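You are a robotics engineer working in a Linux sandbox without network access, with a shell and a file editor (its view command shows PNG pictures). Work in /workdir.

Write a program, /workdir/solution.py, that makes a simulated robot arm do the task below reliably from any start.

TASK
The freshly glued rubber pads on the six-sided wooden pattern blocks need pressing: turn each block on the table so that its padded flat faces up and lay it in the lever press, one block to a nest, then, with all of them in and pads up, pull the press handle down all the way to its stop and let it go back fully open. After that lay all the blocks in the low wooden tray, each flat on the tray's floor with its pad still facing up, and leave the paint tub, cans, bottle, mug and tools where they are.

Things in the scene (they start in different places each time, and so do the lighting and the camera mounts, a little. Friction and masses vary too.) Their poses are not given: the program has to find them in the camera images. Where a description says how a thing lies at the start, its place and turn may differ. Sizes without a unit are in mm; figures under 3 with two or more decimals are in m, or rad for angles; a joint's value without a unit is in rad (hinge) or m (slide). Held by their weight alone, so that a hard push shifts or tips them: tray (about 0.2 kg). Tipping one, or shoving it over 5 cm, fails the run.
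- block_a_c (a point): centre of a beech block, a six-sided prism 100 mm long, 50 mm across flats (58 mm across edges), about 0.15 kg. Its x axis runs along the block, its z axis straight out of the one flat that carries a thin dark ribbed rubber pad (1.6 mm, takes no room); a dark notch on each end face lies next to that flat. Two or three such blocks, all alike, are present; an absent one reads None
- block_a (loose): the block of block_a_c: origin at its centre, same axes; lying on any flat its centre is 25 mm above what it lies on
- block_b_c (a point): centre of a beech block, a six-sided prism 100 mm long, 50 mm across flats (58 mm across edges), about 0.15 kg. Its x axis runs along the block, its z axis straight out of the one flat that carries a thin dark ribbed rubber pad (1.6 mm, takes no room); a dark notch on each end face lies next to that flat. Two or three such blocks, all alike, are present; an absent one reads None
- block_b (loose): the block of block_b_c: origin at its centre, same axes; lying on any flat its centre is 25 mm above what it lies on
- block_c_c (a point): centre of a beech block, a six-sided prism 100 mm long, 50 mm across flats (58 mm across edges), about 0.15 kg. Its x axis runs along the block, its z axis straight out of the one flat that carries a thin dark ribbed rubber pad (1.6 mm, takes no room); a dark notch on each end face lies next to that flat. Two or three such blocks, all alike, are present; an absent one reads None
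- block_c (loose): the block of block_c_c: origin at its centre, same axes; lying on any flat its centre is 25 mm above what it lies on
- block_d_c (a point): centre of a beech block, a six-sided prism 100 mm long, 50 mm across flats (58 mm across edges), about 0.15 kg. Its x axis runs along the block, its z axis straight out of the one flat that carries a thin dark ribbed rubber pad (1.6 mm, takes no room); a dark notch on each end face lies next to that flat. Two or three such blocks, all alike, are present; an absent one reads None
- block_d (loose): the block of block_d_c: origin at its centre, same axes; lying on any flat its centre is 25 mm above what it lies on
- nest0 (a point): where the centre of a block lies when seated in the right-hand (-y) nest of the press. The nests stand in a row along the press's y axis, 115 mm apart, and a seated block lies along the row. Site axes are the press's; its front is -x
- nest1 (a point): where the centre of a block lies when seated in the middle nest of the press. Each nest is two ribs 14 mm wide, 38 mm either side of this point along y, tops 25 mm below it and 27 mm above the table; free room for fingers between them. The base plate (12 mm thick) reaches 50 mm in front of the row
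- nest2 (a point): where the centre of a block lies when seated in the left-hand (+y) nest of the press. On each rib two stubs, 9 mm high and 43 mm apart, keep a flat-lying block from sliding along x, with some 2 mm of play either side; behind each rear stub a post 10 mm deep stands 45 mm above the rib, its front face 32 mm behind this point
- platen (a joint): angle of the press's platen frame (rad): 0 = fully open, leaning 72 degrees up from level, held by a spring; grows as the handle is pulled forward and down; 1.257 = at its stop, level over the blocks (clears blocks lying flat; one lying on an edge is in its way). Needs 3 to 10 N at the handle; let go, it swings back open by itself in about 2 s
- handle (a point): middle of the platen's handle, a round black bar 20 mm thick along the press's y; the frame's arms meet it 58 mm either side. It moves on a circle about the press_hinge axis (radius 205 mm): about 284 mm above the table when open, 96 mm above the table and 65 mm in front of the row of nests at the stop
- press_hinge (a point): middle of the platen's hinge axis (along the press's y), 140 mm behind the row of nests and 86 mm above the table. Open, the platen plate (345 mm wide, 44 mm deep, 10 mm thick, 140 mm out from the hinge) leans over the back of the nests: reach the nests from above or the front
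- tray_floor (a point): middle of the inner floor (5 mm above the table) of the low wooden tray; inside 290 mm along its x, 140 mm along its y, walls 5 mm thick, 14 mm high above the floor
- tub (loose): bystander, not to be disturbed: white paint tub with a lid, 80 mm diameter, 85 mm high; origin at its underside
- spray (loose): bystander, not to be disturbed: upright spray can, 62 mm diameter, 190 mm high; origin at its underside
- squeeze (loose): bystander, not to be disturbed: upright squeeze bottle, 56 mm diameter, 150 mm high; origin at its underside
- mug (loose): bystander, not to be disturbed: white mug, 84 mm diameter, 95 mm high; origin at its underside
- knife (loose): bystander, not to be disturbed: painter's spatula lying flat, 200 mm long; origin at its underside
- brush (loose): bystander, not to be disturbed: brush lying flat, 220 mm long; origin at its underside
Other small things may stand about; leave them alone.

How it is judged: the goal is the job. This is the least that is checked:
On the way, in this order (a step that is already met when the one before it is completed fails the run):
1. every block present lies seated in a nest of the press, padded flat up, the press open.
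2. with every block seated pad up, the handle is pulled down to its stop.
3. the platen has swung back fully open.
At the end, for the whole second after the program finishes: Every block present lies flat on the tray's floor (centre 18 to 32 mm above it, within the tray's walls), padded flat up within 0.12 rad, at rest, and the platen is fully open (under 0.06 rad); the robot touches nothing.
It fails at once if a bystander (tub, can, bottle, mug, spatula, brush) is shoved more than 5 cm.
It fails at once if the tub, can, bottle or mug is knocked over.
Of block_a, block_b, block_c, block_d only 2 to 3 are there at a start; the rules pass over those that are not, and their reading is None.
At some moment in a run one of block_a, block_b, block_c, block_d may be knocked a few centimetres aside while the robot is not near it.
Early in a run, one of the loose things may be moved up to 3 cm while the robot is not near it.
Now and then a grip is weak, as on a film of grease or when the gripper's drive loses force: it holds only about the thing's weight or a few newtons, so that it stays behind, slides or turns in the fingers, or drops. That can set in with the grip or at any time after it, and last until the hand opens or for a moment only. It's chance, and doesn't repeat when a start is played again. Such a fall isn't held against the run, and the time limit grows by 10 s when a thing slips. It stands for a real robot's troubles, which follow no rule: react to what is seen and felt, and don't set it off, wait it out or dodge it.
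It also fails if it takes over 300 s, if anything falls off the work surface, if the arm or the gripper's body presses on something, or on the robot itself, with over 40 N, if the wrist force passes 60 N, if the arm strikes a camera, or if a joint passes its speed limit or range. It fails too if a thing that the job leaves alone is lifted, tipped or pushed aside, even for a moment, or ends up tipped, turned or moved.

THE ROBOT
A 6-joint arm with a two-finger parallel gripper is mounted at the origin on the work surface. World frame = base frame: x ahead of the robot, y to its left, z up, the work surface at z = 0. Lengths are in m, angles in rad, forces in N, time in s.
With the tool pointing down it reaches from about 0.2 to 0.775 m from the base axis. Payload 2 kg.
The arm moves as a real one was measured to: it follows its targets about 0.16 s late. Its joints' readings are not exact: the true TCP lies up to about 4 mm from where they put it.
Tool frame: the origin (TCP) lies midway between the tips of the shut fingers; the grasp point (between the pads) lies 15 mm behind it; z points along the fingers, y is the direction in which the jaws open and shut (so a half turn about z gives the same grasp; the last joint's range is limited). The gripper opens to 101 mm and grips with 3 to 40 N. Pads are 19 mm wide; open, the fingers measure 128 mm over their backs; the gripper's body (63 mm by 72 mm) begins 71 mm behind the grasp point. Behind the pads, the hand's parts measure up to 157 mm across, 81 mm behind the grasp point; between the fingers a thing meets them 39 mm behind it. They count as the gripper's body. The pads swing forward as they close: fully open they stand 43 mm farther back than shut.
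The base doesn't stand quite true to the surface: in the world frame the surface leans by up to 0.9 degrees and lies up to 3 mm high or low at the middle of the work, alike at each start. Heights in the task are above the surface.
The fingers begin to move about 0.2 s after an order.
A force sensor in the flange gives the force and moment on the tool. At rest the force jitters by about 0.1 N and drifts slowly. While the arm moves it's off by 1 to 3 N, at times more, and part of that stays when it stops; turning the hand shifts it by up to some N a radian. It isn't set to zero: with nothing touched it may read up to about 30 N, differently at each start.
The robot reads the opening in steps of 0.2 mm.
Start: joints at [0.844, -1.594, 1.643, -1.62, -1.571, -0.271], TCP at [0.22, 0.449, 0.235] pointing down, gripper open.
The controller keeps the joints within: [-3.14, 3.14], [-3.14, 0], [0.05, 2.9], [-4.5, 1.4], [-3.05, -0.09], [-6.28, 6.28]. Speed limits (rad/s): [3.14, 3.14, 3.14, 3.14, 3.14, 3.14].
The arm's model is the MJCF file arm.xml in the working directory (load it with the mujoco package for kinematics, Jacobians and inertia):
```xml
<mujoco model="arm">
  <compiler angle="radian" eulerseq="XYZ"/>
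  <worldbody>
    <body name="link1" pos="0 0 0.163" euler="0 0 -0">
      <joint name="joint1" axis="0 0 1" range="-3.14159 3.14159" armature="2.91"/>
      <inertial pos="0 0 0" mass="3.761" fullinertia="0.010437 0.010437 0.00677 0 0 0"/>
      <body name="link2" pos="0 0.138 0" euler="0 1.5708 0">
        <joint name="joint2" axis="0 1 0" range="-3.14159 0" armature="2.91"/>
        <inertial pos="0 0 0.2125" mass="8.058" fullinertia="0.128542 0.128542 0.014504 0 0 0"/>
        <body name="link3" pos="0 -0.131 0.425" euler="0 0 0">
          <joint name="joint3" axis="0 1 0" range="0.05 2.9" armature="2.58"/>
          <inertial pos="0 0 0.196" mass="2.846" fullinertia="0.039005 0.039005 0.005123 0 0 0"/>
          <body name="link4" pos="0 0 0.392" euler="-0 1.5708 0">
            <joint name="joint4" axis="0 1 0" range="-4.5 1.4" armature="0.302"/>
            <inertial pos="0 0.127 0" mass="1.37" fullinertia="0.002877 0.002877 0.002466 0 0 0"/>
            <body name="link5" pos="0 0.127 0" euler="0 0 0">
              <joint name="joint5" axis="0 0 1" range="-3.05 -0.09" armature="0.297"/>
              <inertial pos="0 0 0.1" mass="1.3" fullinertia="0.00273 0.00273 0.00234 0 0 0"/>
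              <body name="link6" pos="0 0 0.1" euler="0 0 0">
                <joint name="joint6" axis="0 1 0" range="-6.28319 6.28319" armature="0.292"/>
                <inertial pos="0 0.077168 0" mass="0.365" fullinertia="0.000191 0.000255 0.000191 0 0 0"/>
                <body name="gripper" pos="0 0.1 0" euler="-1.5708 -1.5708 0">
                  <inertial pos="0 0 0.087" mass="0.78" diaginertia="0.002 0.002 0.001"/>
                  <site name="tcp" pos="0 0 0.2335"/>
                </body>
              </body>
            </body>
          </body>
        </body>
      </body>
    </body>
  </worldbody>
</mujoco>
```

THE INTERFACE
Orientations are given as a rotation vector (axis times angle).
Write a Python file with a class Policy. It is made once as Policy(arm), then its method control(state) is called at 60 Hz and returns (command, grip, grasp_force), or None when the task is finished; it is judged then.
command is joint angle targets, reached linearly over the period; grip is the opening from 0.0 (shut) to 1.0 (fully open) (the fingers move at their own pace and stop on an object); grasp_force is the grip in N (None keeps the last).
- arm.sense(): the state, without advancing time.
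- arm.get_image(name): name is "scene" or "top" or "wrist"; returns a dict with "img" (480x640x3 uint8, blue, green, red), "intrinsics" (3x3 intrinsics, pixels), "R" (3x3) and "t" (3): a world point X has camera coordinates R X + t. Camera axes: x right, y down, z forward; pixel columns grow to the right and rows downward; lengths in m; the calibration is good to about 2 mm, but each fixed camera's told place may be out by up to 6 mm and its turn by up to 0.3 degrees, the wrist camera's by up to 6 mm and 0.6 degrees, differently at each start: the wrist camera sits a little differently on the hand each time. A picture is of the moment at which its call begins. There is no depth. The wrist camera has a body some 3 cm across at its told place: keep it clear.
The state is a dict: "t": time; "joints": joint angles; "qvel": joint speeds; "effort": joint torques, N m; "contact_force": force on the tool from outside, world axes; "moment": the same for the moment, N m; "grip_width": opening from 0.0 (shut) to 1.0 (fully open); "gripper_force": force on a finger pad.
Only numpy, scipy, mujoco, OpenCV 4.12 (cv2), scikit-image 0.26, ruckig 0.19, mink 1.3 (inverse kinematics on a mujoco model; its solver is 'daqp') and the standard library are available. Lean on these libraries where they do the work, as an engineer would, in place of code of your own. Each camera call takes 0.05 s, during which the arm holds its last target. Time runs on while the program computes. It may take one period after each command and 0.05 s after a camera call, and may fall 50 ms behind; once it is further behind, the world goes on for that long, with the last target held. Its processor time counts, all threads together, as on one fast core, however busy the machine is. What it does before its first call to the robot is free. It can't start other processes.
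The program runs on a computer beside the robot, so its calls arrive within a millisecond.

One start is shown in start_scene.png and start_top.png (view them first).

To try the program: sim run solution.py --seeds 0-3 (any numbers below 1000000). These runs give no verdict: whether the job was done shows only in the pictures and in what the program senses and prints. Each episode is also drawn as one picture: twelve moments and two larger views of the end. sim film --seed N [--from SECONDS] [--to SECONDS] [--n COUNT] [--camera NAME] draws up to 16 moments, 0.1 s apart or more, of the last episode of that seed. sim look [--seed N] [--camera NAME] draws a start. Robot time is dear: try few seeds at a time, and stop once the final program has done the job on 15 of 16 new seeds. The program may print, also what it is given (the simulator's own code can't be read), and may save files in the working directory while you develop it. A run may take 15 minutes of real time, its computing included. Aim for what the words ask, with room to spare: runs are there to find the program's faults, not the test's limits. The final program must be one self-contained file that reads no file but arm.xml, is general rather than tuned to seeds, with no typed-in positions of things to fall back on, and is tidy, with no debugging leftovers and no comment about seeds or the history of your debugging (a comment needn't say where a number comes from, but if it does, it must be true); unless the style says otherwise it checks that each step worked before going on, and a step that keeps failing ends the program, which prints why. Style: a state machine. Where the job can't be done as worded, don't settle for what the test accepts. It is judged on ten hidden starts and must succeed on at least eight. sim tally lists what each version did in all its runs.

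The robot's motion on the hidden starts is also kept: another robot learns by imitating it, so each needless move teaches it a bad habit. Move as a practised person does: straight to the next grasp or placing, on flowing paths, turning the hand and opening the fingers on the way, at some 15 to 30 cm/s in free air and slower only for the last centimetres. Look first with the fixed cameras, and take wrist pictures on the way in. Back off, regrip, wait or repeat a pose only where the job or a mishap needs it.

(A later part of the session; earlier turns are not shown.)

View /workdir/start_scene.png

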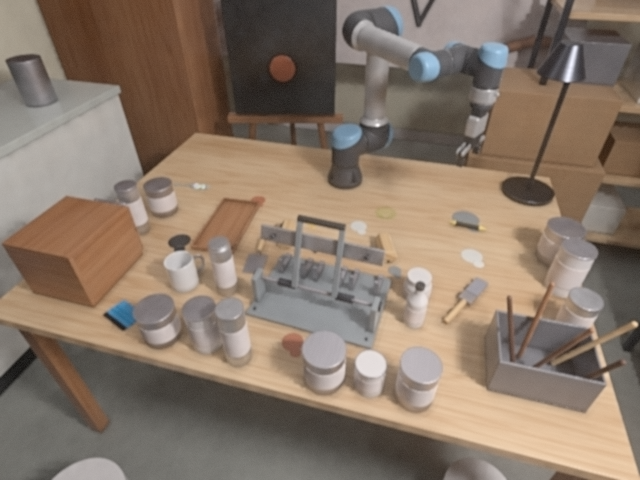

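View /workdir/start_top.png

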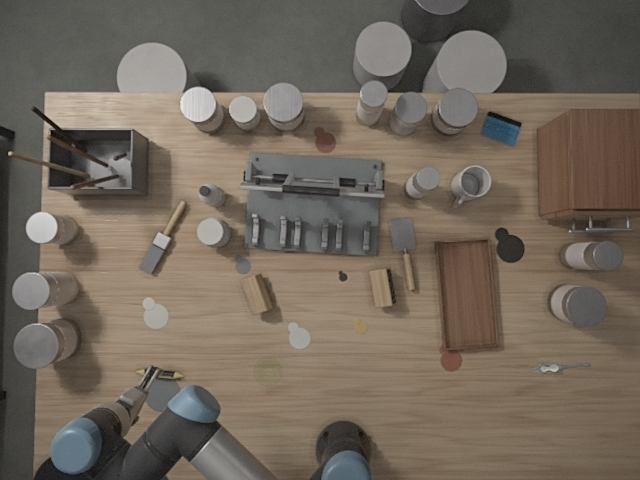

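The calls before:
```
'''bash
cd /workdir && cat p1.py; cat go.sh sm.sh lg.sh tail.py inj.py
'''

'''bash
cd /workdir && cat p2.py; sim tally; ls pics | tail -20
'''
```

```text
"""Turn six-sided blocks pad up, press them in the lever press and lay them in the tray.

A block lying on a flat can be gripped across two flats only with the hand leaning 30 degrees.
Leaning the other way before setting it down rolls it on by one flat; the last such roll is
made on the way to the nest.  Things are found in the top picture and measured, on the way in,
by fitting their edges to wrist pictures.  Poses are 4x4 matrices; units are m, rad, N and s.
"""
import itertools
from dataclasses import dataclass, field

import cv2
import mink
import mujoco
import numpy as np
import ruckig
from scipy import ndimage
from scipy.spatial.transform import Rotation

MM = 1e-3
PERIOD = 1 / 60
FLAT = np.pi / 3                   # from one flat of a block to the next
LEAN = FLAT / 2
UP = np.array([0.0, 0.0, 1.0])
DARK, LIGHT = 1, -1

HALF_LENGTH = 0.050                # block
APOTHEM = 0.025
NEST_Y = (-0.115, 0.0, 0.115)      # press frame: origin on the table under the middle nest
NEST_Z = 0.052
HINGE = (0.140, 0.0, 0.086)
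STROKE = 1.257
HANDLE = (-0.2048, 0.0, 0.010)     # platen frame: origin on the hinge, level at the stop
TRAY_FLOOR = 0.005                 # tray frame: origin on the table under its middle
TRAY_HALF = (0.145, 0.070)

HOLD = 0.0083                      # hand frame: the tool frame moved back to a held block's centre
FULL_OPENING = 0.101
OPENINGS = (0.078, 0.069, 0.063)   # around a block, roomiest first
BLOCK_FORCE = 25.0
HANDLE_FORCE = 25.0
GIVE = 0.0005                      # m/s by which the hand yields to a newton of strain
TRAVEL_HEIGHT = 0.125


# ---------------------------------------------------------------- geometry

def frame(position=(0, 0, 0), yaw=0.0, pitch=0.0, roll=0.0):
    pose = np.eye(4)
    pose[:3, :3] = Rotation.from_euler("ZYX", (yaw, pitch, roll)).as_matrix()
    pose[:3, 3] = position
    return pose


def inverse(pose):
    return np.linalg.inv(pose)


def transform(pose, points):
    return np.asarray(points) @ pose[:3, :3].T + pose[:3, 3]


def nudged(pose, step):
    """The pose after a small shift and turn along its own axes."""
    change = np.eye(4)
    change[:3, :3] = Rotation.from_rotvec(step[3:]).as_matrix()
    change[:3, 3] = step[:3]
    return pose @ change


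def shifted(pose, offset):
    return frame(offset) @ pose


def wrap(angle):
    return (angle + np.pi) % (2 * np.pi) - np.pi


def heading(pose):
    return np.arctan2(pose[1, 0], pose[0, 0])


def distance(a, b):
    return np.linalg.norm(a[:3, 3] - b[:3, 3])


class Prism:
    """A convex polygon (3D corners, in order) swept along a vector square to it.

    Of a prism with a tone, DARK or LIGHT, only the outline shows.
    """

    def __init__(self, polygon, sweep, tone=0):
        base, sweep = np.array(polygon, float), np.array(sweep, float)
        following = np.roll(base, -1, axis=0)
        axis = sweep / np.linalg.norm(sweep)
        sides = np.cross(following - base, axis)
        sides /= np.linalg.norm(sides, axis=1)[:, None]
        sides *= np.sign(sides[0] @ (base[0] - base.mean(0)))
        caps = np.tile(axis, (len(base), 1))
        self.base, self.sweep, self.tone = base, sweep, tone
        self.corners = np.vstack([base, base + sweep])
        # One row an edge: its two ends and the normals of the two faces that meet there.
        self.edges = np.vstack([np.stack(part, 1) for part in (
            (base, base + sweep, sides, np.roll(sides, 1, axis=0)),
            (base, following, sides, -caps),
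            (base + sweep, following + sweep, sides, caps))])

    def surface(self, spacing=0.007):
        """Points spread over the swept faces."""
        def along(a, b):
            return np.linspace(a, b, int(np.linalg.norm(b - a) / spacing) + 2)
        ring = np.vstack([along(a, b)[1:] for a, b in zip(self.base, np.roll(self.base, -1, 0))])
        return (ring[:, None] + along(np.zeros(3), self.sweep)).reshape(-1, 3)


def box(x, y, z, tone=0):
    """A box from its three ranges in mm."""
    polygon = [(x[i], y[0], z[j]) for i, j in ((0, 0), (1, 0), (1, 1), (0, 1))]
    return Prism(np.multiply(polygon, MM), (0, (y[1] - y[0]) * MM, 0), tone)


class Shape:
    """A rigid thing made of prisms, which hide one another if their faces' normals are given."""

    def __init__(self, parts, normals=()):
        self.edges = np.vstack([part.edges for part in parts])
        self.tones = np.concatenate([[part.tone] * len(part.edges) for part in parts])
        self.corners = np.vstack([part.corners for part in parts])
        self.surface = np.vstack([part.surface() for part in parts])
        self.slabs = [(normal, np.float32([((part.corners @ normal).min() + 1e-4,
                                            (part.corners @ normal).max() - 1e-4) for part in parts]))
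                      for normal in normals]

    def facing_edges(self, eye):
        """Ends of the edges that face the eye and, for an outline, the way to its lighter side."""
        normals = self.edges[:, 2:]
        facing = np.einsum("efk,ek->ef", normals, eye - self.edges[:, 0]) > 0
        keep = facing.any(1) & ~((self.tones != 0) & facing.all(1))
        return self.edges[keep, :2], (normals.sum(1) * self.tones[:, None])[keep]

    def hides(self, points, eye):
        enter, leave = np.zeros((1, len(points)), np.float32), float(bool(self.slabs))
        for normal, bounds in self.slabs:
            start = np.float32(points @ normal)
            low, high = (bounds.T[..., None] - start) / (float(eye @ normal) - start + 1e-9)
            enter = np.maximum(enter, np.minimum(low, high))
            leave = np.minimum(leave, np.maximum(low, high))
        return (enter < leave).any(0)


class Outline:
    """Edges that are always in view."""

    def __init__(self, edges):
        self.edges = edges

    def facing_edges(self, eye):
        return self.edges, np.zeros((len(self.edges), 3))

    def hides(self, points, eye):
        return np.zeros(len(points), bool)


def block_shapes():
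    """The block bare, with its pad, and with the pad's ribs and the notches as well."""
    angles = LEAN + FLAT * np.arange(6)
    radius = APOTHEM / np.cos(LEAN)
    polygon = np.c_[np.full(6, -HALF_LENGTH), radius * np.sin(angles), radius * np.cos(angles)]
    body = Prism(polygon, (2 * HALF_LENGTH, 0, 0))
    pad = box((-46.2, 46.2), (-11.3, 11.3), (25, 26.6), DARK)
    rib = MM * np.array([(-8.4, -1.95, 0), (8.4, -1.95, 0), (8.4, 1.95, 0), (-8.4, 1.95, 0)])
    ribs = [Prism(transform(frame((0.012 * k, 0, 0.0266), 0.98 * (-1) ** k), rib), 0.0003 * UP, LIGHT)
            for k in range(-3, 4)]
    notches = [box(x, (-5, 5), (10, 22), DARK) for x in ((-50.4, -50), (50, 50.4))]
    normals = [np.eye(3)[0], *TURNS[:3, :3, 2]]
    return Shape([body]), Shape([body, pad], normals), Shape([body, pad] + ribs + notches, normals)


def press_shape():
    parts = [box((-50, 214), (-184.5, 184.5), (0, 12))]
    for nest, side in itertools.product(NEST_Y, (-38, 38)):
        y = nest / MM + side + np.array([-7, 7])
        parts += [box((-40, 40), y, (12, 27)), box((-33.5, -21.5), y, (27, 36)),
                  box((21.5, 32), y, (27, 36)), box((32, 42), y, (27, 72))]
    return Shape(parts, np.eye(3))


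def platen_shapes():
    """The platen with its handle, and the handle alone."""
    angles = np.linspace(0, 2 * np.pi, 16, endpoint=False)
    circle = np.c_[0.010 * np.cos(angles), np.full(16, -0.064), 0.010 * np.sin(angles)]
    bar = Prism(circle + HANDLE, (0, 0.128, 0), DARK)
    return Shape([bar, box((-162, -118), (-172.5, 172.5), (-5, 5))]), Shape([bar])


def tray_shape():
    ends = [box(x, (-75, 75), (0, 19)) for x in ((-150, -145), (145, 150))]
    sides = [box((-150, 150), y, (0, 19)) for y in ((-75, -70), (70, 75))]
    return Shape(ends + sides + [box((-145, 145), (-70, 70), (0, 5))], np.eye(3))


def open_hand_outline():
    """Edges of the fully open gripper that the wrist camera sees, in the hand frame."""
    half = MM * np.array([
        ((10.0, 54.5, -43.2), (10.0, 61.0, -43.2)),      # finger tip
        ((8.0, 50.4, -42.8), (-8.0, 50.4, -42.8)),       # end of the pad
        ((9.6, 62.7, -46.0), (9.6, 62.7, -68.0)),        # back of the finger
        ((6.0, 16.0, -83.6), (6.0, 35.0, -79.35)),       # inner link
        ((11.5, 34.0, -95.2), (11.5, 55.0, -90.85)),     # outer link
        ((7.0, 65.7, -74.2), (7.0, 69.3, -81.4))])       # heel of the finger
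    return Outline(np.vstack([half, half * (1, -1, 1)]) + HOLD * UP)


TURNS = np.array([frame(roll=k * FLAT) for k in range(6)])
BLOCK, PADDED_BLOCK, DETAILED_BLOCK = block_shapes()
PLATEN, HANDLE_BAR = platen_shapes()
PRESS, TRAY, OPEN_HAND = press_shape(), tray_shape(), open_hand_outline()


def setback(width):
    """How far the finger tips stand behind the TCP at an opening."""
    return np.interp(width, (0, 0.025, 0.0504, 0.0706, 0.0857, 0.095, 0.101),
                     (0, 0.002, 0.0073, 0.0154, 0.0245, 0.0335, 0.043))


def hand_boxes(width):
    """The hand at an opening as boxes (low corner, high corner) in the hand frame."""
    y, z = width / 2 / MM, -setback(width) / MM
    half = np.array([((-10, y, z - 32), (10, y + 13, z)),                 # finger
                     ((-8, y, z - 45), (8, y + 20, z - 32)),
                     ((-12, y + 2, z - 61), (12, y + 28, z - 45))])       # knuckle
    mirrored = np.sort(half * (1, -1, 1), axis=1)
    rest = [((-12, -y - 20, -112), (12, y + 20, z - 45)),                 # links
            ((-32, -36, -380), (32, 36, -86)),                            # body
            ((60, -44, -196), (106, 0, -152))]                            # camera
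    return MM * np.vstack([half, mirrored, rest]) + HOLD * UP


def box_corners(boxes):
    picks = np.array(list(itertools.product((0, 1), repeat=3)))
    return boxes[:, picks, np.arange(3)]


def hand_solids(width):
    """Corners, in the hand frame, of convex solids that cover the hand in the wrist camera's picture."""
    parts = box_corners(hand_boxes(width)[:6])
    pivots = box_corners(MM * np.array([[(-8, -8, -98), (8, 8, -86)]]))[0] + HOLD * UP
    cover = MM * np.array([(x, side * y, z) for x in (-15, 15) for side in (-1, 1)
                           for y, z in ((25, -95), (38, -125))]) + HOLD * UP
    links = [np.vstack([heel, knuckle, pivots]) for heel, knuckle in (parts[1:3], parts[4:6])]
    return [parts[0], parts[3], cover] + links


# ---------------------------------------------------------------- pictures

LOG_LEVELS = np.log(np.arange(256, dtype=np.float32) + 10)
# From log blue, green, red to brightness, warmth (red over blue) and redness (red over yellow).
CHANNELS = np.array([[1 / 3, 1 / 3, 1 / 3], [-2.5, 0, 2.5], [2, -6, 4]], np.float32)


def lightness(colour):
    """Brightness with a bonus for warmth, so that wood stands out even from a glaring pad."""
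    return colour[..., 0] + colour[..., 1].clip(0, 0.6)


class View:
    """A picture with the pose of its camera and a mask of what is hidden in it."""

    def __init__(self, picture):
        self.intrinsics = np.array(picture["intrinsics"], float)
        to_camera = np.eye(4)
        to_camera[:3] = np.c_[picture["R"], picture["t"]]
        self.pose = inverse(to_camera)
        self.colour = cv2.transform(cv2.LUT(picture["img"], LOG_LEVELS), CHANNELS)
        self.hidden = np.zeros(self.colour.shape[:2], np.uint8)

    def project(self, points):
        rays = transform(inverse(self.pose), points) @ self.intrinsics.T
        return rays[..., :2] / np.maximum(rays[..., 2:], 0.01)

    def masked(self, solids):
        """The hidden mask with some convex solids, given by their corners, added."""
        mask = self.hidden.copy()
        for corners in solids:
            hull = cv2.convexHull(self.project(corners).round().astype(np.int32))
            cv2.fillConvexPoly(mask, hull, 1)
            cv2.polylines(mask, [hull], True, 1, 5)
        return mask

    def sample(self, pixels, hidden=None):
        """Colour and visibility at a 2D array of pixel places."""
        pixels = pixels.astype(np.float32)
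        hidden = self.hidden if hidden is None else hidden
        colour = cv2.remap(self.colour, pixels, None, cv2.INTER_LINEAR,
                           borderMode=cv2.BORDER_REPLICATE)
        return colour, cv2.remap(hidden, pixels, None, cv2.INTER_NEAREST, borderValue=1) == 0


@dataclass
class Fit:
    pose: np.ndarray
    score: float = 0.0             # 0..1: how well the edges in view are met
    seen: float = 0.0              # share of the edges that is in view
    spread: np.ndarray = None      # what is left of the prior's spread


def edge_pieces(view, shape, pose):
    """The edges that face the camera, cut short: middles, half spans and lighter sides."""
    eye = (inverse(pose) @ view.pose)[:3, 3]
    edges, outward = shape.facing_edges(eye)
    ends = view.project(transform(pose, edges))
    length = np.linalg.norm(ends[:, 1] - ends[:, 0], axis=1)
    piece = np.clip(length.sum() / 50, 7, 20)
    counts = np.where(length > 3.5, np.minimum(np.ceil(length / piece), 30), 0).astype(int)
    owner = np.repeat(np.arange(len(edges)), counts)
    order = np.arange(len(owner)) - (np.cumsum(counts) - counts)[owner]
    span = (edges[owner, 1] - edges[owner, 0]) / counts[owner, None]
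    middles = edges[owner, 0] + span * (order[:, None] + 0.5)
    keep = ~shape.hides(middles, eye)
    return middles[keep], span[keep] / 2, outward[owner[keep]]


def colour_steps(profiles, visible, offsets, brighter):
    """Places and strengths (0..1) of the strongest colour steps along each profile.

    Where brighter is +1 or -1, only a large step to brightness on that side counts.
    """
    slopes = sum(ndimage.gaussian_filter1d(profiles, blur, axis=1, order=1) * blur / 2 for blur in (1, 2))
    levels = lightness(profiles)
    lighter = np.exp((levels - ndimage.maximum_filter1d(levels, 9, axis=1).mean(1, keepdims=True)) / 2)
    rising = ndimage.gaussian_filter1d(lighter, 1.0, axis=1, order=1) * brighter[:, None]
    slope = np.where(brighter[:, None] != 0, (rising.clip(0) / 0.055) ** 2,
                     np.linalg.norm(slopes, axis=2) / 0.04)
    before, here, after = slope[:, :-2], slope[:, 1:-1], slope[:, 2:]
    peak = (here >= before) & (here > after) & visible[:, :-2] & visible[:, 2:]
    strength = np.where(peak, here ** 1.5 / (here ** 1.5 + 1), 0)
    place = offsets[1:-1] + peak * (before - after) / np.minimum(2 * (before + after) - 4 * here, -1e-9)
    best = np.argsort(-strength, axis=1)[:, :10]
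    return np.take_along_axis(place, best, 1), np.take_along_axis(strength, best, 1)


SCATTER = np.vstack([np.zeros(6), np.random.default_rng(0).uniform(-2, 2, (159, 6))])


def fit_edges(view, shape, prior, spread, hidden=None, axes=None):
    """Fit a shape's edges to a picture.

    spread holds the prior's standard deviations along and about the axes of a frame, by default
    its own.  Reweighted least squares runs from many starts at once, so that wood grain and
    shadows do not trap it.
    """
    axes = prior if axes is None else axes
    within = inverse(axes) @ prior

    def posed(state):
        return nudged(axes, state * spread) @ within

    spread, state, result = np.asarray(spread, float), np.zeros(6), Fit(prior)
    for starts in (SCATTER, 0.15 * SCATTER[:24]):
        pose = posed(state)
        middles, halves, outward = edge_pieces(view, shape, pose)
        if len(middles) < 6:
            return Fit(prior)
        pixels = view.project(transform(pose, middles))
        keep = view.sample(pixels[None], hidden)[1][0]
        if keep.sum() < 6:
            return Fit(prior)
        middles, halves, outward, pixels = middles[keep], halves[keep], outward[keep], pixels[keep]
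        along = view.project(transform(pose, middles + halves)) - pixels
        across = along[:, ::-1] * (1, -1) / np.linalg.norm(along, axis=1)[:, None]
        brighter = np.sign(np.sum((view.project(transform(pose, middles + MM * outward)) - pixels)
                                  * across, axis=1).round(6))
        moved = [view.project(transform(posed(state + step), middles)) for step in np.eye(6) / 100]
        jacobian = 100 * np.einsum("jnk,nk->nj", moved - pixels, across)

        reach = int(np.clip(np.abs(starts @ jacobian.T).max() * 0.7 + 4, 6, 40))
        offsets = np.arange(-reach, reach + 1, dtype=np.float32)
        lines = (pixels[:, None] + offsets[:, None] * across[:, None]).astype(np.float32)
        strips = [view.sample(lines + (t * along[:, None]).astype(np.float32), hidden)
                  for t in np.linspace(-0.8, 0.8, 7)]
        colours = np.array([colour for colour, _ in strips])
        grain = 4 * colours[..., 0].std(0).clip(0, 0.05)
        places, strengths = colour_steps(np.dstack([colours.mean(0), grain]),
                                         strips[1][1] & strips[-2][1], offsets, brighter)

        rows = np.arange(len(pixels))
        outer = np.einsum("ni,nj->nij", jacobian, jacobian).reshape(-1, 36)
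        misses = (places[:, None] - offsets[:, None]) ** 2
        steps = starts.copy()
        for blur in (3.0, 1.5, 0.9):
            nearest = (strengths[:, None] / (1 + misses / blur ** 2)).argmax(2)
            for _ in range(3):
                shift = steps @ jacobian.T
                pick = nearest[rows, np.clip(np.rint(shift).astype(int) + reach, 0, 2 * reach)]
                target = places[rows, pick]
                match = strengths[rows, pick] * np.exp(-0.5 * ((target - shift) / blur) ** 2)
                weight = match / blur ** 2
                steps = np.linalg.solve((weight @ outer).reshape(-1, 6, 6) + np.eye(6),
                                        ((weight * target) @ jacobian - state)[..., None])[..., 0]
            merit = match.sum(1) - 0.25 * ((state + steps) ** 2).sum(1)
            ranking = np.argsort(-merit)[:max(8, len(steps) // 3)]
            steps, score = steps[ranking], match[ranking[0]].mean()
        state = state + steps[0]
        left = np.diag(np.linalg.inv((weight[ranking[0]] @ outer).reshape(6, 6) + np.eye(6)))
        result = Fit(posed(state), score, keep.mean(), spread * np.sqrt(left))
    return result
cat p1.py p2.py p3.py > solution.py; cat solution.py tail.py $2 > dev.py
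sim run dev.py --seeds $1 > o.txt
python3 - <<'P'
import re,os
o=open('o.txt').read()
for s,f in re.findall(r'seed (\d+): .*?(d/r_[\d.]+)',o,re.S):
    for e in['.txt']+[f'.pkl{i}' for i in range(9)]:
        if os.path.exists(f'd/run{s}{e}'):os.remove(f'd/run{s}{e}')
        if os.path.exists(f+e):os.rename(f+e,f'd/run{s}{e}')
print(re.sub(r'  printed:\n|    d/r_.*\n|\(forces smoothed.*?\)','',o))
P
for s in $@; do echo "== $s"; grep -E '!!|h_block|False|REACH |SWING|FINISH' d/run$s.txt | grep -v 'fixture' | tr -s ' ' | tr -d "'" | sed 's/hand .* to/to/' | cut -c1-200; done
awk -v a=$2 -v b=$3 '$1>=a && $1<=b' d/run$1.txt | tr -s ' ' | tr -d "'" | cut -c1-210

# ---- development harness
import pickle,time as _t,traceback
np.set_printoptions(precision=1,suppress=True,linewidth=200)
def six(T): return np.r_[T[:3,3]*1e3,Rotation.from_matrix(T[:3,:3]).as_euler('ZYX',degrees=True)]
LOG=[];TR=[];PIC=[];NOW=[0]
def L(*a): LOG.append(f'{NOW[0]:6.2f} '+' '.join(f'{x:.2f}' if isinstance(x,(float,np.floating)) else str(x) for x in a))
_vi=View.__init__
def vi(s,p): _vi(s,p);s.rec=dict(t=NOW[0],p=p,fits=[],v=s.__dict__);s.n=len(PIC);PIC.append(s.rec)
View.__init__=vi
_fe=fit_edges;SC=[]
def fit_edges(v,sh,pr,sp,hidden=None,axes=None):
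    f=_fe(v,sh,pr,sp,hidden,axes);SC.append(f'{f.score:.2f}/{f.seen:.1f}')
    n={id(BLOCK):'BLOCK',id(DETAILED_BLOCK):'DETAILED_BLOCK',id(PADDED_BLOCK):'PADDED_BLOCK',id(PRESS):'PRESS',id(TRAY):'TRAY',id(HANDLE_BAR):'HANDLE_BAR'}.get(id(sh))
    if n and f.score>.3:v.rec['fits'].append((n,f.pose,f.score,pr,sp,axes))
    return f
_bl=block_likeness
def block_likeness(*a):
    r=_bl(*a);SC.append(f'L{r:.2f}');return r
def wrapm(n):
    o=getattr(Bench,n)
    def g(s,v,th,*a,**k):
        SC.clear();b=th.pose;t=_t.process_time();r=o(s,v,th,*a,**k);isb=th in s.blocks
        if r is not None:L('   ',n[-7:],f'#{v.n}',s.blocks.index(th) if isb else 'F',r,SC[:8],six(th.pose),'d',(th.pose-b)[:3,3]*1e3,*((th.evidence[1:].max(),th.place) if isb else ()),f'{(_t.process_time()-t)*1e3:.0f}ms')
        return r
    setattr(Bench,n,g)
for n in('measure_fixture','measure_block','measure_held','search_block'):wrapm(n)
def wraps(n):
    o=getattr(Policy,n)
    def g(s):
        c=s.choice;r=s.robot
        L(n.upper(),s.bench.blocks.index(s.block) if s.block in getattr(s.bench,'blocks',[]) else '','hand',six(r.hand@DOWN),'F',r.force,f'w{r.width*1e3:.1f} sq{r.squeeze:.0f}',*(('to',six(c.hand@DOWN),c.opening*1e3,c.cost,c.place) if c and n in('reach','swing','set_down') else ()))
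        return (yield from o(s))
    setattr(Policy,n,g)
for n in 'swing reach grasp carry set_down release reach_handle pull leave_handle finish recover search'.split():wraps(n)
_mp=Policy.measure_platen
def mp(s,v): SC.clear();r=_mp(s,v);L('    platen',f'#{v.n}',SC,None if r is None else r*1e3);return r
Policy.measure_platen=mp
_rp=Policy.report
Policy.report=lambda s,m:(L('!!',m),_rp(s,m))
_c=Policy.control
def c(s,st):
    NOW[0]=st['t']
    try:r=_c(s,st)
    except Exception: print(traceback.format_exc());r=None
    b=s.robot;TR.append(np.r_[st['t'],six(b.hand@DOWN),b.force,b.width*1e3,b.squeeze,st['joints']])
    if not hasattr(s,'tag'):s.tag=f'd/r_{_t.time():.3f}';s.k=s.np=0;print(s.tag)
    if len(LOG)>s.k:open(s.tag+'.txt','a').write('\n'.join(LOG[s.k:])+'\n');s.k=len(LOG)
    if len(PIC)>s.np or len(TR)>20 or r is None:
        with open(s.tag+f'.pkl{len(PIC)//50}','ab') as f:
            for p in PIC[s.np:]:p['pose']=p['v']['pose'];p['hidden']=np.packbits(p.pop('v')['hidden'])
            pickle.dump((list(TR),PIC[s.np:],{i:PIC[i]['fits'] for i in range(max(0,len(PIC)-4),len(PIC))}),f);TR.clear();s.np=len(PIC)
    if st['t']>170:return None
    return r
Policy.control=c
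_c2=Policy.control;_rng=np.random.default_rng();_I=dict(nest=[_rng.integers(1,3),_rng.uniform(.03,.10)],tray=[_rng.integers(1,3),_rng.uniform(.04,.16)]);_st=dict(until=0,last=None)
def c2(s,st):
    r=_c2(s,st)
    if r is None:return r
    if s.grip is not None and s.choice.place in _I:
        I=_I[s.choice.place]
        if s.choice is not _st['last']:_st['last']=s.choice;I[0]-=1
        if I[0]==0 and np.linalg.norm((s.robot.hand-s.choice.hand)[:2,3])<I[1]+.05:I[0]=-1;_st['until']=st['t']+.3;L('!! INJECT',s.choice.place,I[1])
    return (r[0],.66,r[2]) if st['t']<_st['until'] else r
Policy.control=c2
```

```text


def pad_evidence(view, pose, hidden=None):
    """For each flat of a block, how much the picture speaks for its being the padded one."""
    eye = (inverse(pose) @ view.pose)[:3, 3]
    end = np.sign(eye[0]) * (HALF_LENGTH + 0.0004)
    pad = [(x, y, APOTHEM) for x in np.linspace(-0.04, 0.04, 9) for y in (-0.007, 0, 0.007)]
    notch = [(end, y, z) for y in (-0.003, 0, 0.003) for z in (0.013, 0.016, 0.019)]

    def levels(points):
        colour, visible = view.sample(view.project(
            np.array([transform(pose @ turn, points) for turn in TURNS])), hidden)
        return np.sort(lightness(colour), axis=1), visible.mean(1) > 0.8

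    evidence = np.zeros(6)
    normals = TURNS[:, :3, 2]
    flats, seen = levels(pad)
    seen &= (normals @ eye - APOTHEM) / np.linalg.norm(eye) > 0.2
    if seen.sum() >= 2:
        flats = flats[seen, len(pad) // 3]
        evidence[seen] = np.clip(5 * (flats.max() - flats - 0.65), -1.5, 1.5)
    notches, seen = levels(notch)
    if seen.all() and (abs(eye[0]) - HALF_LENGTH) / np.linalg.norm(eye) > 0.1:
        notches = notches[:, :4].mean(1)
        evidence += np.clip(3 * (np.median(notches) - notches - 0.15), 0, 1.5)
    return evidence


def darkest_flat(view, pose):
    """Which of the flats that face the camera looks the darkest."""
    eye = (inverse(pose) @ view.pose)[:3, 3]
    line = [(x, 0, APOTHEM) for x in np.linspace(-0.035, 0.035, 15)]
    colour = view.sample(view.project(np.array([transform(pose @ turn, line) for turn in TURNS])))[0]
    facing = TURNS[:, :3, 2] @ eye > 0.25 * np.linalg.norm(eye)
    return np.where(facing, lightness(colour).mean(1), np.inf).argmin()


def upright(pose):
    """A block's pose, relabelled so that z comes out of its uppermost flat."""
    return max(pose @ TURNS, key=lambda turned: turned[2, 2])


def fit_block(view, prior, spread, hidden=None, pad_known=False):
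    """Fit a block, with its pad if that is known to be at the prior's z or shows in the picture."""
    axes = upright(prior)
    if not pad_known:
        fit = fit_edges(view, BLOCK, prior, spread, hidden, axes)
        evidence = pad_evidence(view, fit.pose, hidden)
        if fit.score < 0.35 or evidence.max() < 0.5:
            return fit
        prior = prior @ TURNS[evidence.argmax()]
    shape = DETAILED_BLOCK if distance(prior, view.pose) < 0.55 else PADDED_BLOCK
    return fit_edges(view, shape, prior, spread, hidden, axes)


def table_colour(samples):
    """The usual colour among those samples that are warm enough to be wood."""
    samples = samples.reshape(-1, 3)
    return np.median(samples[samples[:, 1] >= 0.7 * np.percentile(samples[:, 1], 70)], axis=0)


class Plan:
    """A picture warped to a level plane: rows run along world x, columns along world y."""

    CELL = 0.0025

    def __init__(self, view, height, low=(0.1, -0.7), high=(0.95, 0.7)):
        self.low = np.array(low)
        x, y = np.meshgrid(*(np.arange(a, b, self.CELL) for a, b in zip(low, high)), indexing="ij")
        self.points = np.dstack([x, y, np.full_like(x, height)])
        self.colour, self.visible = view.sample(view.project(self.points))

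    def place(self, row, column):
        return self.low + self.CELL * np.array([row, column])

    def over_table(self):
        """Colours less that of the table's wood."""
        return cv2.GaussianBlur(self.colour, (0, 0), 1.0) - table_colour(self.colour[::4, ::4])

    def rectangle(self, mask, size):
        """Pose of the blob that is most like a rectangle of this size, its x axis ahead."""
        disc = cv2.getStructuringElement(cv2.MORPH_ELLIPSE, (35, 35))
        mask = cv2.morphologyEx(mask.astype(np.uint8), cv2.MORPH_CLOSE, np.ones((3, 3)))
        mask = cv2.morphologyEx(mask, cv2.MORPH_OPEN, disc)
        best, least = None, 0.08
        for contour in cv2.findContours(mask, cv2.RETR_EXTERNAL, cv2.CHAIN_APPROX_SIMPLE)[0]:
            if contour.min() == 0 or (contour[:, 0, ::-1] + 1 == mask.shape).any():
                continue
            (column, row), sides, angle = cv2.minAreaRect(contour)
            for lengths, yaw in ((sides, 90 - angle), (sides[::-1], -angle)):
                error = np.abs(np.multiply(lengths, self.CELL) - size).sum()
                if error < least:
                    yaw = np.radians((yaw + 90) % 180 - 90)
                    best, least = frame((*self.place(row, column), 0), yaw), error
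        return best


def block_guesses(plan, count):
    """Poses at which a plan shows the four sides of a lying block, best first."""
    rows, columns = plan.visible.shape
    colour = cv2.GaussianBlur(plan.colour, (0, 0), 0.7)
    wood = ((colour[..., 1] > 0.5) & plan.visible).astype(np.float32)
    layers = np.dstack([colour, wood])
    size = (int(np.hypot(rows, columns)),) * 2
    best, best_yaw = np.zeros((rows, columns), np.float32), np.zeros((rows, columns))

    def steps(turned, dx, dy, window):
        slope = cv2.blur(cv2.Sobel(turned, -1, dx, dy, ksize=1, scale=0.5), window)
        power = cv2.transform(slope * slope, np.float32([[1, 1, 1, 0]]))
        return power / (power + 0.04 ** 2)

    for yaw in range(0, 180, 6):
        turn = cv2.getRotationMatrix2D((columns / 2, rows / 2), -yaw, 1)
        turn[:, 2] += (size[0] - columns) / 2, (size[1] - rows) / 2
        turned = cv2.warpAffine(layers, turn, size, borderMode=cv2.BORDER_REPLICATE)
        sides = cv2.blur(cv2.dilate(steps(turned, 1, 0, (1, 11)), np.ones((1, 3))), (1, 29))
        ends = cv2.blur(cv2.dilate(steps(turned, 0, 1, (5, 1)), np.ones((5, 1))), (17, 1))
        rough = cv2.blur(steps(turned, 0, 1, (5, 1)), (19, 31))
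        score = (np.roll(sides, 11, 1) * np.roll(sides, -11, 1)
                 * np.roll(ends, 20, 0) * np.roll(ends, -20, 0)
                 * (1 - rough) ** 3 * (cv2.blur(turned[..., 3], (21, 37)) > 0.4))
        score = cv2.warpAffine(score, turn, (columns, rows), flags=cv2.INTER_LINEAR | cv2.WARP_INVERSE_MAP)
        best_yaw[score > best] = yaw
        best = np.maximum(best, score)
    peaks = np.argwhere((best == cv2.dilate(best, np.ones((9, 5)))) & (best > 0.005))
    peaks = sorted(map(tuple, peaks), key=lambda peak: -best[peak])[:count]
    return [frame(plan.points[peak], np.radians(best_yaw[peak])) for peak in peaks]


def block_likeness(view, pose, hidden=None):
    """0..1: how far the flats in view look like the pad or like beech, even along its length.

    A shadow or a tool's handle fails this, as the table's grain shows there.
    """
    eye = (inverse(pose) @ view.pose)[:3, 3]
    facing = (TURNS[:, :3, 2] @ eye - APOTHEM) / np.linalg.norm(eye)
    grid = [[(x, y, APOTHEM) for y in np.linspace(-0.008, 0.008, 17)]
            for x in np.linspace(-0.04, 0.04, 21)]
    flats = []
    for turn, weight in zip(TURNS[facing > 0.3], facing[facing > 0.3]):
        colour, visible = view.sample(view.project(transform(pose @ turn, grid)), hidden)
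        if visible.all(1).sum() > 6:
            flats.append((colour[visible.all(1)], weight))
    if not flats:
        return 0.0
    angles = np.linspace(0, 2 * np.pi, 60)
    ring = pose[:3, 3] + 0.09 * np.c_[np.cos(angles), np.sin(angles), 0 * angles]
    around = table_colour(view.sample(view.project(ring[None]))[0])
    contrast = max(np.linalg.norm((colour.mean((0, 1)) - around) * (0.3, 1, 1)) for colour, _ in flats)
    lightest = max(lightness(around), *(lightness(colour).mean() for colour, _ in flats))
    likeness, pads = min(1.0, contrast / 0.16), 0
    for colour, weight in flats:
        wood = (colour[..., 1] > 0.3) & (lightness(colour) > lightest - 0.85)
        roughness = np.median(np.abs(np.diff(colour[..., 0].mean(1))))
        if wood.mean() < (0.4 if weight > 0.75 else 0.75) and roughness > 0.025:
            pads += 1
        else:
            beech = (colour[..., 1] > 0.3).mean() * np.clip((0.5 - colour[..., 2].mean()) / 0.15, 0, 1)
            likeness *= (beech / (1 + (roughness / 0.014) ** 2)) ** (weight ** 2)
    return likeness * (pads < 2)


def foreground(colour):
    """Where colours, less the table's, are too grey, dark or red to be the table."""
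    return (colour[..., 1] < -0.3) | (colour[..., 0] < -0.9) | (colour[..., 2] > 0.22)


def flat_tools(marks, tint):
    """Plan mask of the brush and spatula: an oblong grey head and a warm handle in line with it."""
    tools = np.zeros(marks.shape, np.uint8)
    ridges = cv2.morphologyEx(tint.clip(0, 0.15), cv2.MORPH_TOPHAT, np.ones((1, 21)))
    heads = cv2.morphologyEx(marks.astype(np.uint8), cv2.MORPH_OPEN, np.ones((7, 7)))
    for contour in cv2.findContours(heads, cv2.RETR_LIST, cv2.CHAIN_APPROX_SIMPLE)[0]:
        centre, sides, angle = cv2.minAreaRect(contour)
        short, long = sorted(sides)
        if (short * Plan.CELL > 0.07 or not 0.055 < long * Plan.CELL < 0.14
                or long < 1.1 * short or cv2.contourArea(contour) < 0.81 * short * long):
            continue
        angles = np.radians(angle + 90 * (sides[1] > sides[0]) + np.r_[-6:7:3, 174:187:3])
        reach = np.linspace(long / 2, 0.21 / Plan.CELL - long / 2, 20)
        lines = centre + np.c_[np.cos(angles), np.sin(angles)][:, None] * reach[:, None]
        warmth = np.median(cv2.remap(ridges, np.float32(lines), None, cv2.INTER_LINEAR), axis=1)
        if warmth.max() > 0.03:
            cv2.drawContours(tools, [contour], 0, 1, cv2.FILLED)
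            cv2.polylines(tools, [np.int32(lines[warmth.argmax()].round())], False, 1, 8)
    return tools


class Clutter:
    """A height map of the bystanders, from the two fixed cameras."""

    LOW = 0.02                     # height taken for a tool that lies flat

    def __init__(self):
        self.heights, self.points = 0.0, np.zeros((0, 3))

    def update(self, top, scene, known):
        """Renew the part that is in view; known holds corners of things modelled otherwise."""
        plan = Plan(top, 0.0)
        colour = plan.over_table()
        unknown = top.sample(top.project(plan.points), top.masked(known))[1]
        marks = foreground(colour) & unknown
        tools = flat_tools(marks, np.where(unknown & ~marks, colour @ np.float32([0.15, 1, 0.5]), 0))

        # A standing thing is as tall as both cameras see something other than table above it.
        coarse = np.s_[::2, ::2]
        ground, candidates = plan.points[coarse], (marks & (tools == 0))[coarse]
        levels = np.arange(0.01, 0.205, 0.01)
        columns = ground[candidates][:, None] + levels[:, None] * UP
        solid = True
        for view in (top, scene):
            table = table_colour(view.sample(view.project(ground[::4, ::4]))[0])
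            colours, visible = view.sample(view.project(columns))
            solid = solid & foreground(colours - table) & visible
        solid[:, :2] = True
        solid = ndimage.median_filter(solid, (1, 3))
        tall = np.zeros(candidates.shape)
        tall[candidates] = np.cumprod(solid, axis=1).sum(1) * 0.01
        tall = ndimage.grey_opening(tall, 3)
        tall = ndimage.grey_dilation(np.where(tall > 0.075, tall, 0), 5) * candidates
        heights = np.maximum(tall, self.LOW * (tools & unknown)[coarse])

        visible = plan.visible[coarse] & scene.sample(scene.project(ground + 0.1 * UP))[1]
        self.heights = np.where(visible, heights, self.heights)
        rims = [(self.heights >= level) & (ndimage.grey_erosion(self.heights, 3) < level + 0.01)
                for level in levels - 1e-6]
        self.points = np.vstack([ground[rim] + level * UP for rim, level in zip(rims, levels)])
version 1, probe.py: 3 runs, on seeds 0-2; peak wrist force 0 N, highest fall 0 mm, largest shift of a thing to be left alone 0 mm
version 2, probe2.py: 1 runs, on seeds 2; peak wrist force 3 N, highest fall 0 mm, largest shift of a thing to be left alone 0 mm
version 3, probe3.py: 20 runs, on seeds 0-19; peak wrist force 0 N, highest fall 0 mm, largest shift of a thing to be left alone 0 mm
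version 4, dev.py: 1 runs, on seeds 2; peak wrist force 31 N, highest fall 0 mm, largest shift of a thing to be left alone 0 mm
version 5, dev.py: 1 runs, on seeds 2; peak wrist force 60 N, highest fall 0 mm, largest shift of a thing to be left alone 0 mm
version 6, dev.py: 3 runs, on seeds 4-6; peak wrist force 53 N, highest fall 1 mm, largest shift of a thing to be left alone 0 mm
version 7, dev.py: 4 runs, on seeds 2-5; peak wrist force 34 N, highest fall 0 mm, largest shift of a thing to be left alone 0 mm
version 8, dev.py: 4 runs, on seeds 7-10; peak wrist force 36 N, highest fall 71 mm, largest shift of a thing to be left alone 0 mm
The program as it stands hasn't run.
film_33_3.png
film_33_4.png
film_33_5.png
film_37_10.png
film_37_7.png
film_37_8.png
film_37_9.png
film_3_0.png
film_3_1.png
film_3_2.png
film_4_2.png
look_1.png
look_2.png
look_3.png
look_4.png
look_5.png
look_6.png
look_7.png
look_8.png
part_0_2.png
```

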